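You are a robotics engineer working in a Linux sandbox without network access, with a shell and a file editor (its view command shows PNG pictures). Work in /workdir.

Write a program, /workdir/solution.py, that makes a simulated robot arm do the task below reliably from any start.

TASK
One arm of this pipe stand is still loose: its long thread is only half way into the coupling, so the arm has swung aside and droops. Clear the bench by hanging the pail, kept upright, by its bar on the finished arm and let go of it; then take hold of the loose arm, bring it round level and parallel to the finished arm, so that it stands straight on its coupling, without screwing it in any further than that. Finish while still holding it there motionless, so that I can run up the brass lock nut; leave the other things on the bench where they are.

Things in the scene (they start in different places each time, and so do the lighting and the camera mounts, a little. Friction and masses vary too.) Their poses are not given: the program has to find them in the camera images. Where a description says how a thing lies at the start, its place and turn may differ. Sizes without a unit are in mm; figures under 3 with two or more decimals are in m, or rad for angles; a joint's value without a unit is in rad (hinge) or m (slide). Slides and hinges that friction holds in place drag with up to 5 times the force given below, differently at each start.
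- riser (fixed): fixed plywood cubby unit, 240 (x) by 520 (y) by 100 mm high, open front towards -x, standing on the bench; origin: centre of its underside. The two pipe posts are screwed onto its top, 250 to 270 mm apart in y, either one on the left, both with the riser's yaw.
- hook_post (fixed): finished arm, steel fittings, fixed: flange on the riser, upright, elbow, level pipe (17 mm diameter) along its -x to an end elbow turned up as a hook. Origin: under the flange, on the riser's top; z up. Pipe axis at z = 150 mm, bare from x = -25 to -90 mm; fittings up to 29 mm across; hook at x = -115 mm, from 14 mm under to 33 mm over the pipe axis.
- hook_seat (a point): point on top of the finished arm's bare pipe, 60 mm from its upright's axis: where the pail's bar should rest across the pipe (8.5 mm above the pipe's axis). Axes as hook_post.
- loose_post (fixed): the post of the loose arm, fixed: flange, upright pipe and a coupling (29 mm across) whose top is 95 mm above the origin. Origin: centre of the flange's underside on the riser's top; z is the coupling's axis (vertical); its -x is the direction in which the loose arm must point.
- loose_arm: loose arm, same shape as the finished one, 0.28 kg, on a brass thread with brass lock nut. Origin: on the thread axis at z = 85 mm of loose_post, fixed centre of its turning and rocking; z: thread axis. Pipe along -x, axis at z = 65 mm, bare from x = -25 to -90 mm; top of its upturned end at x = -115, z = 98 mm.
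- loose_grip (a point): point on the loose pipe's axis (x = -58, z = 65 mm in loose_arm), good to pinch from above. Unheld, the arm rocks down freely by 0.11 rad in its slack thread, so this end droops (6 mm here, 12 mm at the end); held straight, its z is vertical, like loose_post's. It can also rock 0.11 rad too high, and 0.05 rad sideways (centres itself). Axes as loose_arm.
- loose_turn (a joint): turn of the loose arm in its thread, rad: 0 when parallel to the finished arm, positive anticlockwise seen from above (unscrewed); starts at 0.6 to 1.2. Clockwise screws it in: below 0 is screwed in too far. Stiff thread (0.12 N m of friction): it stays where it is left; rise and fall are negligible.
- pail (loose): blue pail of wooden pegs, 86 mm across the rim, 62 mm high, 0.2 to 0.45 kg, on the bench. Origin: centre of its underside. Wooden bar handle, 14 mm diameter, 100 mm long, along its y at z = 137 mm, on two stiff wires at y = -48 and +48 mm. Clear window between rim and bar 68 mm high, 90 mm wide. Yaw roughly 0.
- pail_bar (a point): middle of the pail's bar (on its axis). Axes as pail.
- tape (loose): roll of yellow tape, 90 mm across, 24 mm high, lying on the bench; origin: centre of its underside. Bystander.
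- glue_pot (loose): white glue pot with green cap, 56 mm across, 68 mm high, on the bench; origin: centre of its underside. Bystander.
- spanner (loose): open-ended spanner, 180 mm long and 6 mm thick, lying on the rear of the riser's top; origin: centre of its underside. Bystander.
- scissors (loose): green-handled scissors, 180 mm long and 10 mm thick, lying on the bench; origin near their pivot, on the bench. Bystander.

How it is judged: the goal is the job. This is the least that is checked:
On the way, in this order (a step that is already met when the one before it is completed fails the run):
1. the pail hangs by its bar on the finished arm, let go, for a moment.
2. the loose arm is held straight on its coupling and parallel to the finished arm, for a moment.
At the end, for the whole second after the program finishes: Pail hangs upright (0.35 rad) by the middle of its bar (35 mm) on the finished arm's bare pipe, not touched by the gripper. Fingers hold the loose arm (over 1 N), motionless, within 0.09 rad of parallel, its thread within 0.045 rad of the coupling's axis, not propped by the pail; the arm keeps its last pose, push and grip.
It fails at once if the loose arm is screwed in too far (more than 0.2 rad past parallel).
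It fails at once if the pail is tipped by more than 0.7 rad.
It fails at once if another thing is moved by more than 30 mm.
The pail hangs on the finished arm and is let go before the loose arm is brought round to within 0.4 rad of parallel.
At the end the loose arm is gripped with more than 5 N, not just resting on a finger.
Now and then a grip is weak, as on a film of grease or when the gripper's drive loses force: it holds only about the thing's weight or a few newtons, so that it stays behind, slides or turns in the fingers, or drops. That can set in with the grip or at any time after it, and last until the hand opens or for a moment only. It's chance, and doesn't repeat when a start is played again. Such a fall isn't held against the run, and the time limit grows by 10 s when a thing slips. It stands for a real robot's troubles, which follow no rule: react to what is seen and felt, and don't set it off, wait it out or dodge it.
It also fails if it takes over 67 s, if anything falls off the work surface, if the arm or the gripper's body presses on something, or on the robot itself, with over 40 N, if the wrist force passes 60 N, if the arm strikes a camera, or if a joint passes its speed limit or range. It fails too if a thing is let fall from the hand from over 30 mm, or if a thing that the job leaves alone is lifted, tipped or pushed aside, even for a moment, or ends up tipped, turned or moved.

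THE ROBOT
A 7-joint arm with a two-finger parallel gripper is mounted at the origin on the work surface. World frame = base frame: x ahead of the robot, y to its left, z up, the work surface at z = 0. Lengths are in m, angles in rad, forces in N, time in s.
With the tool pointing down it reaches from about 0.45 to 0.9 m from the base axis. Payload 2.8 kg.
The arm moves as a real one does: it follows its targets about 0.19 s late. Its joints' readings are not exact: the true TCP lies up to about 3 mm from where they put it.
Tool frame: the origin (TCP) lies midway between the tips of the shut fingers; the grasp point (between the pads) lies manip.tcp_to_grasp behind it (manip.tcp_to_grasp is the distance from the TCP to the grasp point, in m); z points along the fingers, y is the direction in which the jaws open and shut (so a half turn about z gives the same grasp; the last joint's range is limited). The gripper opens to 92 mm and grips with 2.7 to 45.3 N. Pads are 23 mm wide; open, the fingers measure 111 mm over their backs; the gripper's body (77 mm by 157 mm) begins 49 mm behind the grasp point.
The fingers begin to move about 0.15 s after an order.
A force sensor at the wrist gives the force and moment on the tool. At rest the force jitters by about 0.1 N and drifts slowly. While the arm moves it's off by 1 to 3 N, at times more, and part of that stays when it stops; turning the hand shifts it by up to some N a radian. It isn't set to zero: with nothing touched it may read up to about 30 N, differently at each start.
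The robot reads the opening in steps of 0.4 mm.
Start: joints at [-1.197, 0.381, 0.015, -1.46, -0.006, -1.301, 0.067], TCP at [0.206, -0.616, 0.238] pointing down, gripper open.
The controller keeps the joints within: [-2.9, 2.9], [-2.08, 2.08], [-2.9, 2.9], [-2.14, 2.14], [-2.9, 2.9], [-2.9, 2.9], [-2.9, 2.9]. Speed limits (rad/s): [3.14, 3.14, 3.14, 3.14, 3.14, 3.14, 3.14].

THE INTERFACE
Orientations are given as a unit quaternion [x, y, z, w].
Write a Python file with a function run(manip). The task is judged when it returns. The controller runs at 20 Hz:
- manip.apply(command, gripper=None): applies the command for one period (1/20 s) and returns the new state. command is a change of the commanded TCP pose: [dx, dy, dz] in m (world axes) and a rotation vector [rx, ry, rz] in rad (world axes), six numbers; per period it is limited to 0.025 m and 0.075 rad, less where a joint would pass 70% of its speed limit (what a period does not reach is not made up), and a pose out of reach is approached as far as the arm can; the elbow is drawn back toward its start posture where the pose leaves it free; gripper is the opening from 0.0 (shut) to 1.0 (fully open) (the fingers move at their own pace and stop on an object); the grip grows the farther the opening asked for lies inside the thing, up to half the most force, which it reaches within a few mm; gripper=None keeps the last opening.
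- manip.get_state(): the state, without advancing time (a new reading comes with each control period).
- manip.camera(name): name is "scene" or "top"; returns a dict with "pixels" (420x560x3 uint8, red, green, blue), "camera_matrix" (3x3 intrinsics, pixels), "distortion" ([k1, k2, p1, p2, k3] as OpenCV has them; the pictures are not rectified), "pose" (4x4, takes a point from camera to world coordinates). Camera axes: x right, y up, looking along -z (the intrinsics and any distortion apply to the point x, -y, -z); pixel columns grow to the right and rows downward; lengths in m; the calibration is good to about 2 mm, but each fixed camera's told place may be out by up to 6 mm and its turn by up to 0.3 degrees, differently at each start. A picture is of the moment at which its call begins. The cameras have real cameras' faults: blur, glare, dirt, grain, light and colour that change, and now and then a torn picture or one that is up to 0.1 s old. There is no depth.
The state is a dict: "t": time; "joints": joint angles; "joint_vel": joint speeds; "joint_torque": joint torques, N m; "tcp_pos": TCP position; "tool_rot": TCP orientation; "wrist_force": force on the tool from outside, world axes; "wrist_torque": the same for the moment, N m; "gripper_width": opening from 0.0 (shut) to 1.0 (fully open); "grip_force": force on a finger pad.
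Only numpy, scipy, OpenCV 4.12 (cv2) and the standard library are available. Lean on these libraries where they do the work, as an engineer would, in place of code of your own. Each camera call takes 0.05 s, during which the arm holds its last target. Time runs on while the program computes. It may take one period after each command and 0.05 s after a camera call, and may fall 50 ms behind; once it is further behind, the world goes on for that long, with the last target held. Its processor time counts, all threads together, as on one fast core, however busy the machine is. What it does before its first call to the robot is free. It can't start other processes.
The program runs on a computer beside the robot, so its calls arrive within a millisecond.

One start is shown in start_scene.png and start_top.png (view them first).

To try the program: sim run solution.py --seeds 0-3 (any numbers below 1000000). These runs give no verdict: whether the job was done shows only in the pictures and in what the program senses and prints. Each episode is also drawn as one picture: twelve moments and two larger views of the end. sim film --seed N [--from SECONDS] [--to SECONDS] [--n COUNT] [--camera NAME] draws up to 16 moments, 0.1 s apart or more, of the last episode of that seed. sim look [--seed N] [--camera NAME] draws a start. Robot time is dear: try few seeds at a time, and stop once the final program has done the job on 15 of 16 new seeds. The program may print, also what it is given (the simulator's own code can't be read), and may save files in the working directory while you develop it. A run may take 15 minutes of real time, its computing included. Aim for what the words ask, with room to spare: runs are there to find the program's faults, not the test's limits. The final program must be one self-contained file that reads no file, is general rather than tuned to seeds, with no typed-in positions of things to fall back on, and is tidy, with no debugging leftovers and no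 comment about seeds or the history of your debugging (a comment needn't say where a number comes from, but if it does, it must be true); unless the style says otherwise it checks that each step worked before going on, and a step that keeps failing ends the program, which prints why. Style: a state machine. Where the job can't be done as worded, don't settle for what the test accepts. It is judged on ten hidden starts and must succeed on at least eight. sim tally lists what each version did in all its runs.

View /workdir/start_scene.png

View /workdir/start_top.png

```bash
cd /workdir; ls -la; sim --help; sim run --help; sim look --help; sim film --help; nproc; python3 -c "import cv2,scipy,numpy;print(cv2.__version__,scipy.__version__,numpy.__version__)"; pip list 2>/dev/null
```

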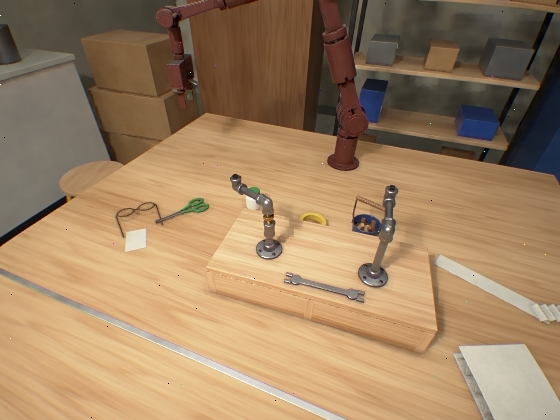

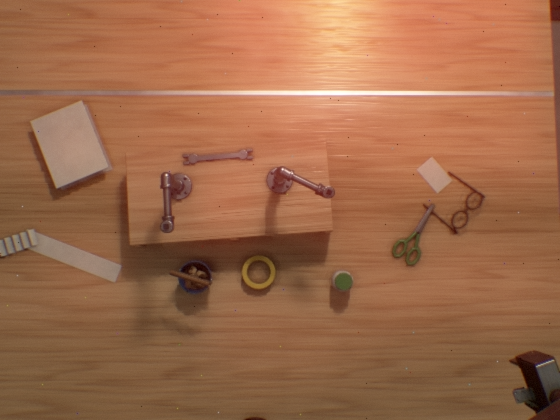

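```text
total 564
drwxr-xr-x  3 agent agent   4096 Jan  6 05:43 .
drwxr-xr-x 23 root  root    4096 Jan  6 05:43 ..
drwxr-xr-x  2 agent agent   4096 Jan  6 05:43 pics
-rw-r--r--  1 agent agent 277271 Jan  1  1970 start_scene.png
-rw-r--r--  1 agent agent 285888 Jan  1  1970 start_top.png
usage: sim [-h] {run,look,film,tally} ...

positional arguments:
  {run,look,film,tally}

options:
  -h, --help            show this help message and exit
usage: sim run [-h] [--seeds SEEDS] [--film] program

positional arguments:
  program

options:
  -h, --help     show this help message and exit
  --seeds SEEDS
  --film
usage: sim look [-h] [--seed SEED] [--camera CAMERA]

options:
  -h, --help       show this help message and exit
  --seed SEED
  --camera CAMERA
usage: sim film [-h] [--seed SEED] [--from START] [--to STOP] [--n N]
                [--camera CAMERA]

options:
  -h, --help       show this help message and exit
  --seed SEED
  --from START
  --to STOP
  --n N
  --camera CAMERA
4
4.12.0 1.16.1 2.3.5
```

```bash
cd /workdir; mkdir -p data; cat > grab.py <<'E'
import numpy as np, pickle, os, time
def run(manip):
    d={'state':manip.get_state(),'t2g':manip.tcp_to_grasp}
    for n in ('scene','top'):
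        d[n]=[manip.camera(n) for _ in range(5)]
    i=len(os.listdir('/workdir/data'))
    pickle.dump(d,open('/workdir/data/g%02d.pkl'%i,'wb'))
    np.set_printoptions(precision=4,suppress=True)
    print(i,d['state'],d['t2g'],[a for a in dir(manip) if a[0]!='_'])
    for n in ('scene','top'):
        print({k:v for k,v in d[n][0].items() if k!='pixels'})
E
sim run grab.py --seeds 0-1; ls data pics; sim look --seed 2; sim tally
```

```text
seed 0: ran (1.8 s)
  peaks (forces smoothed over 0.04 s; joint_speed as a share of its limit): {'wrist_N': 0.17, 'joint_speed': 0.0}
  printed:
    1 {'t': 0.0, 'joints': array([-1.1979,  0.3837,  0.0177, -1.4626, -0.0058, -1.2983,  0.0684]), 'joint_vel': array([-0.0029, -0.002 , -0.0024,  0.0004,  0.0017,  0.0051,  0.0005]), 'joint_torque': array([ -0.0081, -21.0454,  -0.989 ,   9.7726,  -0.8678,  -0.0157,
             0.0078]), 'tcp_pos': array([ 0.2067, -0.6161,  0.2353]), 'tool_rot': array([ 0.8115, -0.5844, -0.001 , -0.0012]), 'wrist_force': array([ 3.0528,  5.7569, -9.6358]), 'wrist_torque': array([ 0.1895, -0.0138,  0.0498]), 'grip_force': 0.0, 'gripper_width': 1.0012448132780083} 0.0115 ['IKError', 'apply', 'camera', 'get_state', 'tcp_to_grasp']
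    {'camera_matrix': array([[296.6337,   0.    , 276.9013],
           [  0.    , 295.8287, 203.3837],
           [  0.    ,   0.    ,   1.    ]]), 'distortion': array([ 0.057, -0.05 ,  0.   ,  0.   ,  0.   ]), 'pose': array([[-0.3643, -0.6043,  0.7086,  1.1718],
           [ 0.9312, -0.2426,  0.2719,  0.1421],
           [ 0.0076,  0.7589,  0.6512,  0.7057],
           [ 0.    ,  0.    ,  0.    ,  1.    ]])}
    {'camera_matrix': array([[532.7,   0. , 292.8],
           [  0. , 532.7, 218.6],
           [  0. ,   0. ,   1. ]]), 'distortion': array([-0.0148,  0.    ,  0.    ,  0.    ,  0.    ]), 'pose': array([[-0.0073,  0.996 , -0.0895,  0.4729],
           [-1.    , -0.0072,  0.0022, -0.0984],
           [ 0.0016,  0.0895,  0.996 ,  1.4565],
           [ 0.    ,  0.    ,  0.    ,  1.    ]])}
seed 1: ran (1.8 s)
  peaks (forces smoothed over 0.04 s; joint_speed as a share of its limit): {'wrist_N': 0.17, 'joint_speed': 0.0}
  printed:
    0 {'t': 0.0, 'joints': array([-1.1979,  0.3837,  0.0177, -1.4626, -0.0058, -1.2983,  0.0684]), 'joint_vel': array([-0.0024, -0.0009,  0.0035,  0.0031,  0.0021,  0.0027,  0.0014]), 'joint_torque': array([ -0.007 , -21.0369,  -0.9849,   9.7827,  -0.8602,  -0.0124,
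             0.0077]), 'tcp_pos': array([ 0.2067, -0.6161,  0.2353]), 'tool_rot': array([ 0.8115, -0.5844, -0.001 , -0.0012]), 'wrist_force': array([ 0.8268, -5.567 , -2.4868]), 'wrist_torque': array([ 0.0165, -0.0112,  0.0131]), 'grip_force': 0.0, 'gripper_width': 1.0012448132780083} 0.0115 ['IKError', 'apply', 'camera', 'get_state', 'tcp_to_grasp']
    {'camera_matrix': array([[296.6337,   0.    , 276.9013],
           [  0.    , 295.8287, 203.3837],
           [  0.    ,   0.    ,   1.    ]]), 'distortion': array([ 0.057, -0.05 ,  0.   ,  0.   ,  0.   ]), 'pose': array([[-0.32  , -0.5985,  0.7344,  1.1746],
           [ 0.9474, -0.2083,  0.2431,  0.1207],
           [ 0.0075,  0.7736,  0.6336,  0.6674],
           [ 0.    ,  0.    ,  0.    ,  1.    ]])}
    {'camera_matrix': array([[532.7,   0. , 292.8],
           [  0. , 532.7, 218.6],
           [  0. ,   0. ,   1. ]]), 'distortion': array([-0.0148,  0.    ,  0.    ,  0.    ,  0.    ]), 'pose': array([[-0.0201,  0.995 , -0.0978,  0.4554],
           [-0.9998, -0.0203, -0.0013, -0.0878],
           [-0.0032,  0.0978,  0.9952,  1.4775],
           [ 0.    ,  0.    ,  0.    ,  1.    ]])}
2 run
data:
g00.pkl
g01.pkl

pics:
picture: /workdir/pics/look_1.png
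version 1, grab.py: 2 runs, on seeds 0-1; peak wrist force 0 N, highest fall 0 mm, largest shift of a thing to be left alone 0 mm
The program as it stands hasn't run.
```

```bash
cd /workdir; cat > grab.py <<'E'
import numpy as np, pickle, os, hashlib
def run(manip):
    d={'state':manip.get_state(),'t2g':manip.tcp_to_grasp}
    for n in ('scene','top'):
        d[n]=[manip.camera(n) for _ in range(5)]
    i=hashlib.md5(d['top'][0]['pose'].tobytes()).hexdigest()[:5]
    pickle.dump(d,open('/workdir/data/g_%s.pkl'%i,'wb'))
    print(i)
E
mv data/g01.pkl data/s0.pkl; mv data/g00.pkl data/s1.pkl
sim run grab.py --seeds 2-13 > o.txt; python3 - <<'E'
import re,os
t=open('o.txt').read()
for s,h in re.findall(r'seed (\d+):.*?printed:\s+(\w+)',t,re.S): os.rename(f'data/g_{h}.pkl',f'data/s{s}.pkl')
E
ls data pics
cat > view.py <<'E'
import pickle,numpy as np,cv2
for n in ('scene','top'):
    ims=[pickle.load(open(f'data/s{i}.pkl','rb'))[n][0]['pixels'][:,:,::-1] for i in range(12)]
    cv2.imwrite(f'pics/all_{n}.png',np.vstack([np.hstack(ims[r*3:r*3+3]) for r in range(4)]))
E
python3 view.py
```

View /workdir/pics/all_scene.png

View /workdir/pics/all_top.png

```text
data:
s0.pkl
s1.pkl
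s10.pkl
s11.pkl
s12.pkl
s13.pkl
s2.pkl
s3.pkl
s4.pkl
s5.pkl
s6.pkl
s7.pkl
s8.pkl
s9.pkl

pics:
look_1.png
```

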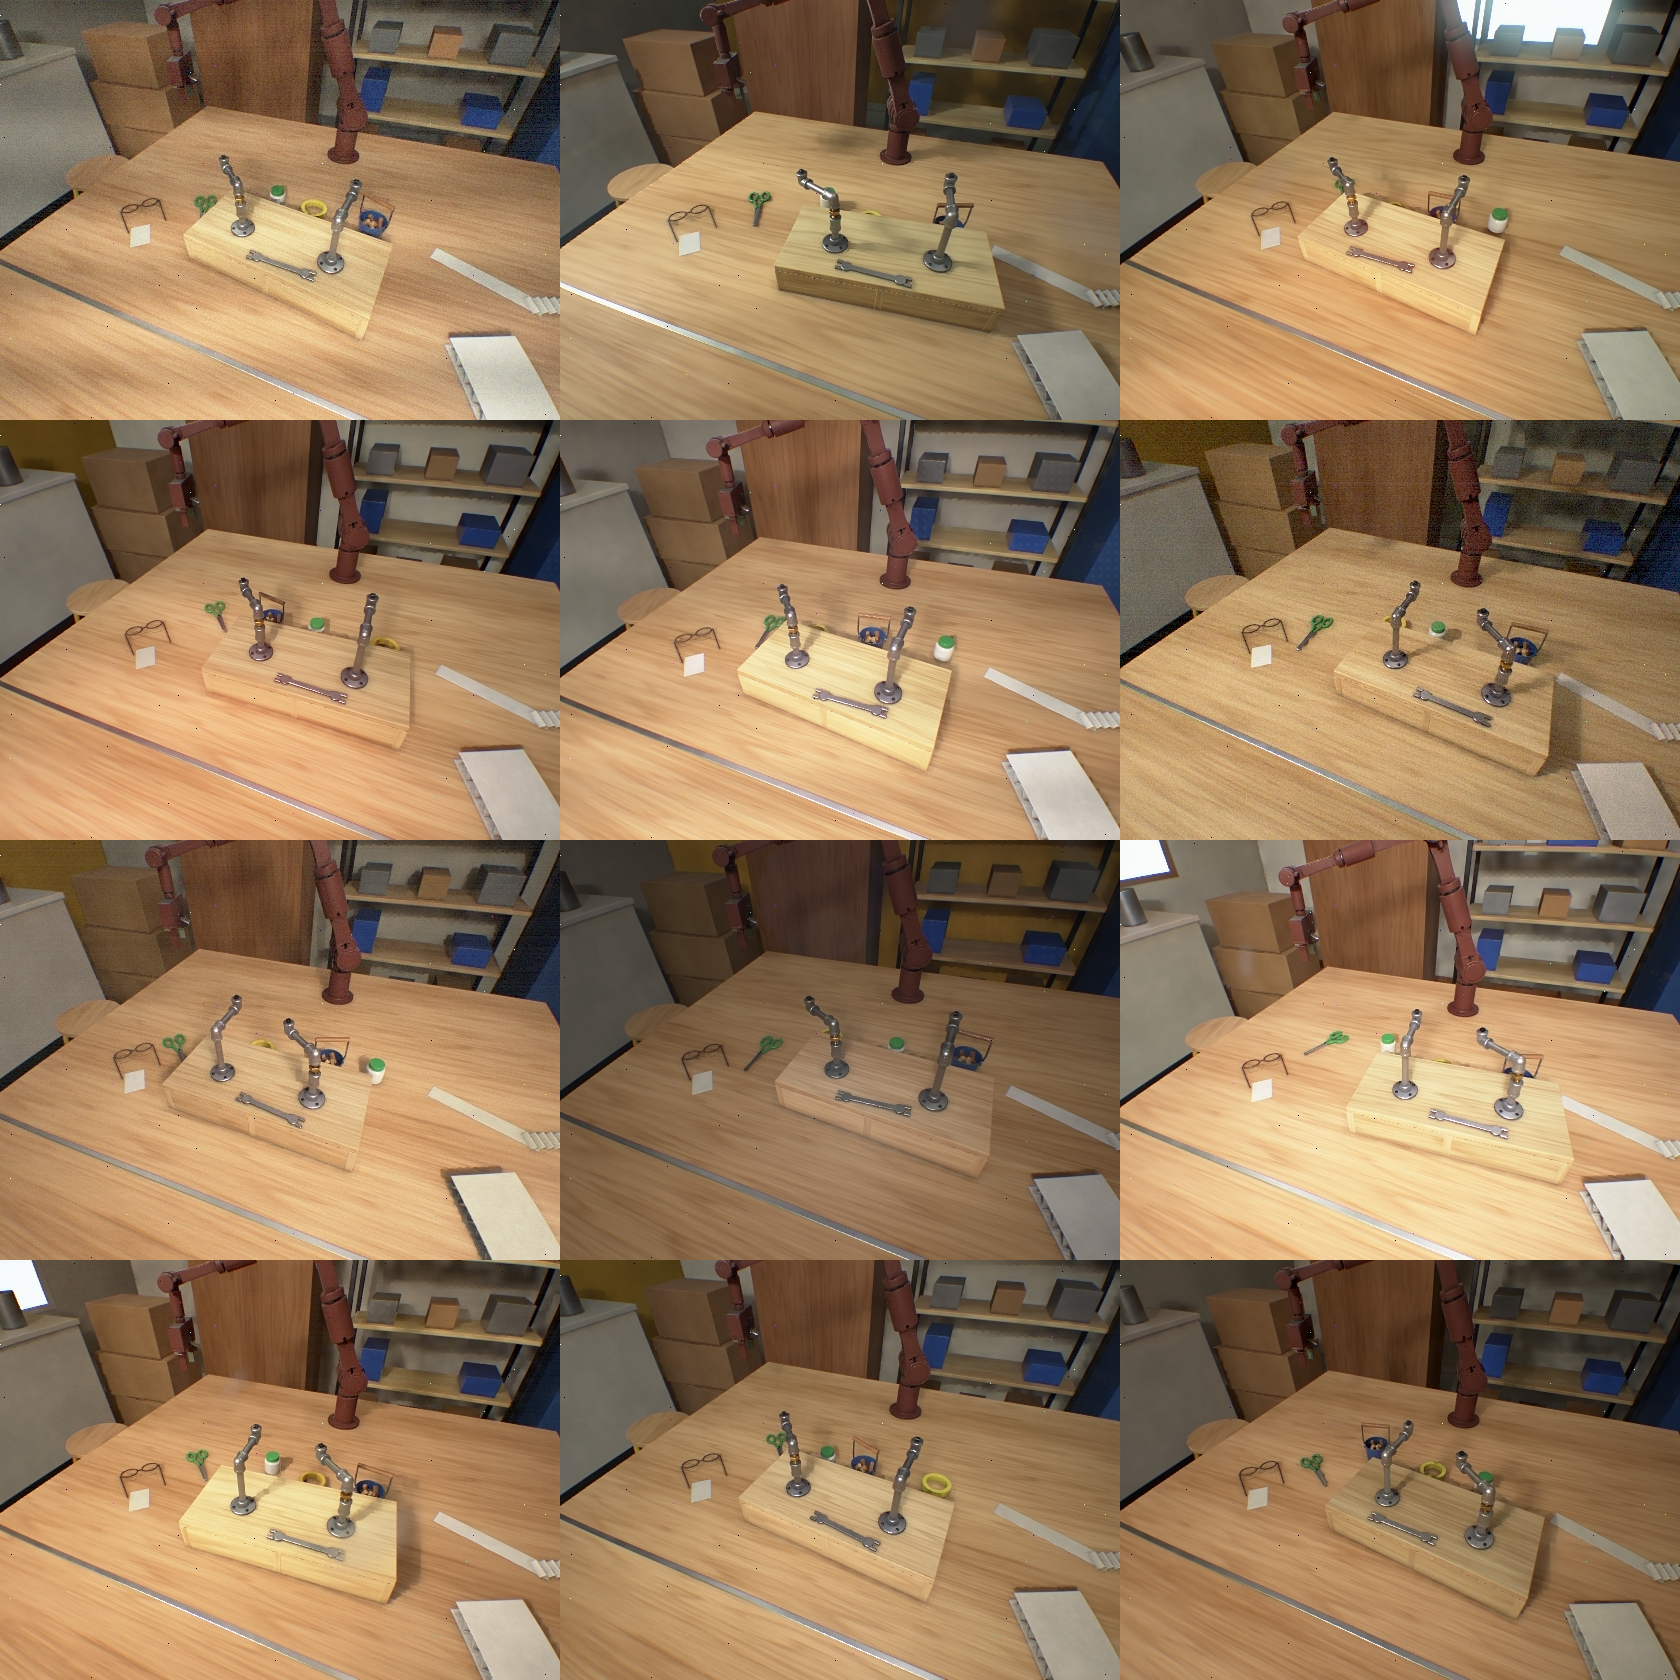

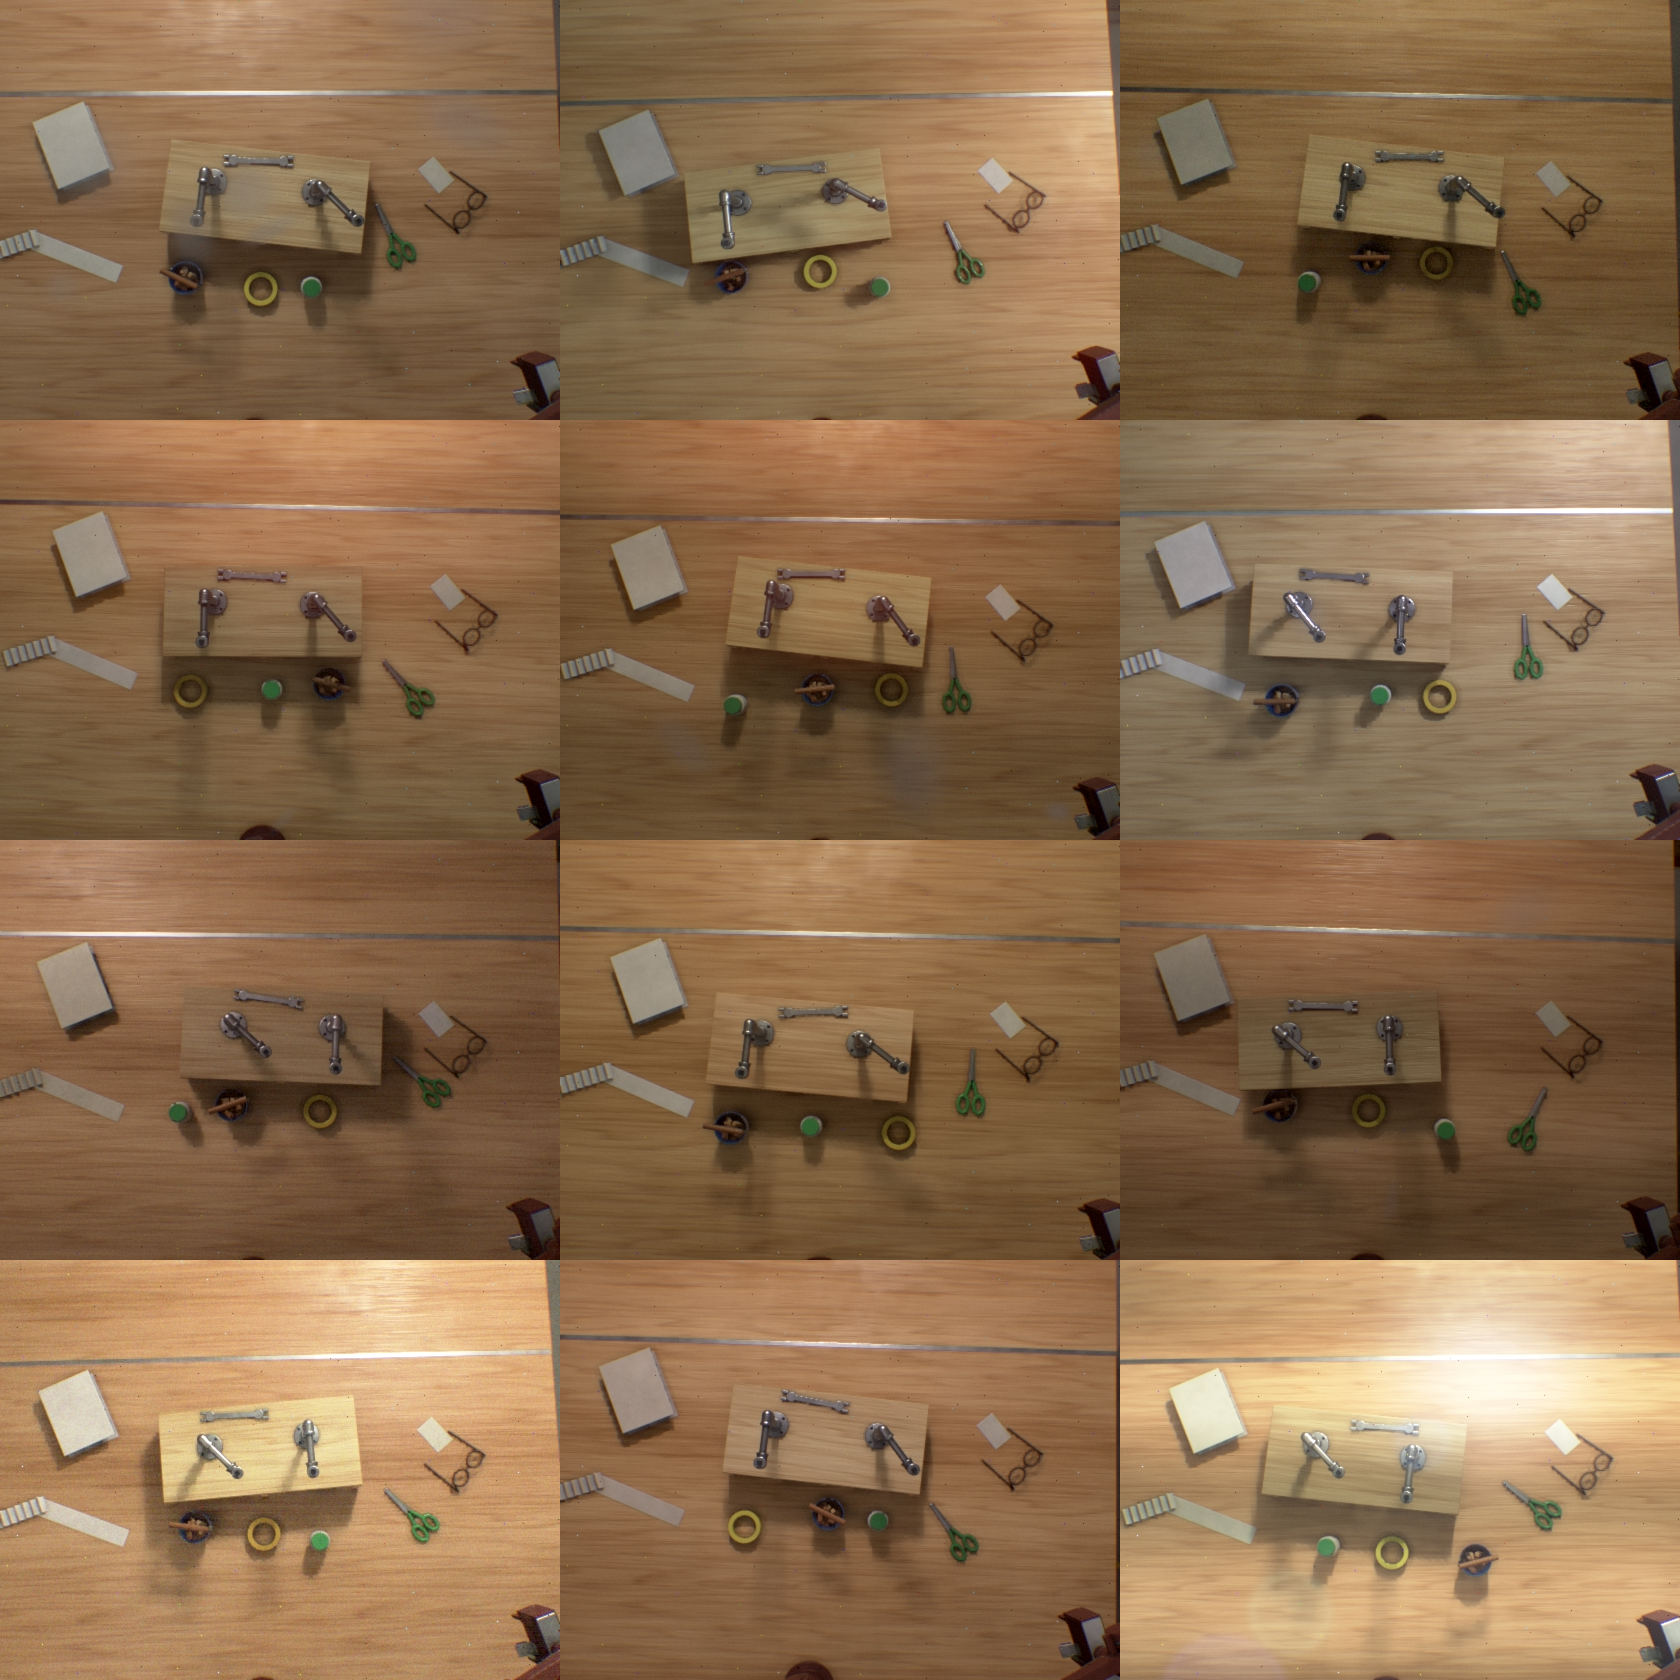

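```bash
cd /workdir; cat > view.py <<'E'
import pickle,numpy as np,cv2
def L(i,n): 
    return np.median([f['pixels'] for f in pickle.load(open(f'data/s{i}.pkl','rb'))[n]],0).astype(np.uint8)[:,:,::-1]
z=lambda a:cv2.resize(a,None,fx=3.5,fy=3.5,interpolation=cv2.INTER_CUBIC)
cv2.imwrite('pics/z.png',np.vstack([np.hstack([z(L(i,'top')[130:320,130:390]),z(L(i,'scene')[140:330,180:440])]) for i in (0,8,5)]))
E
python3 view.py
```

View /workdir/pics/z.png

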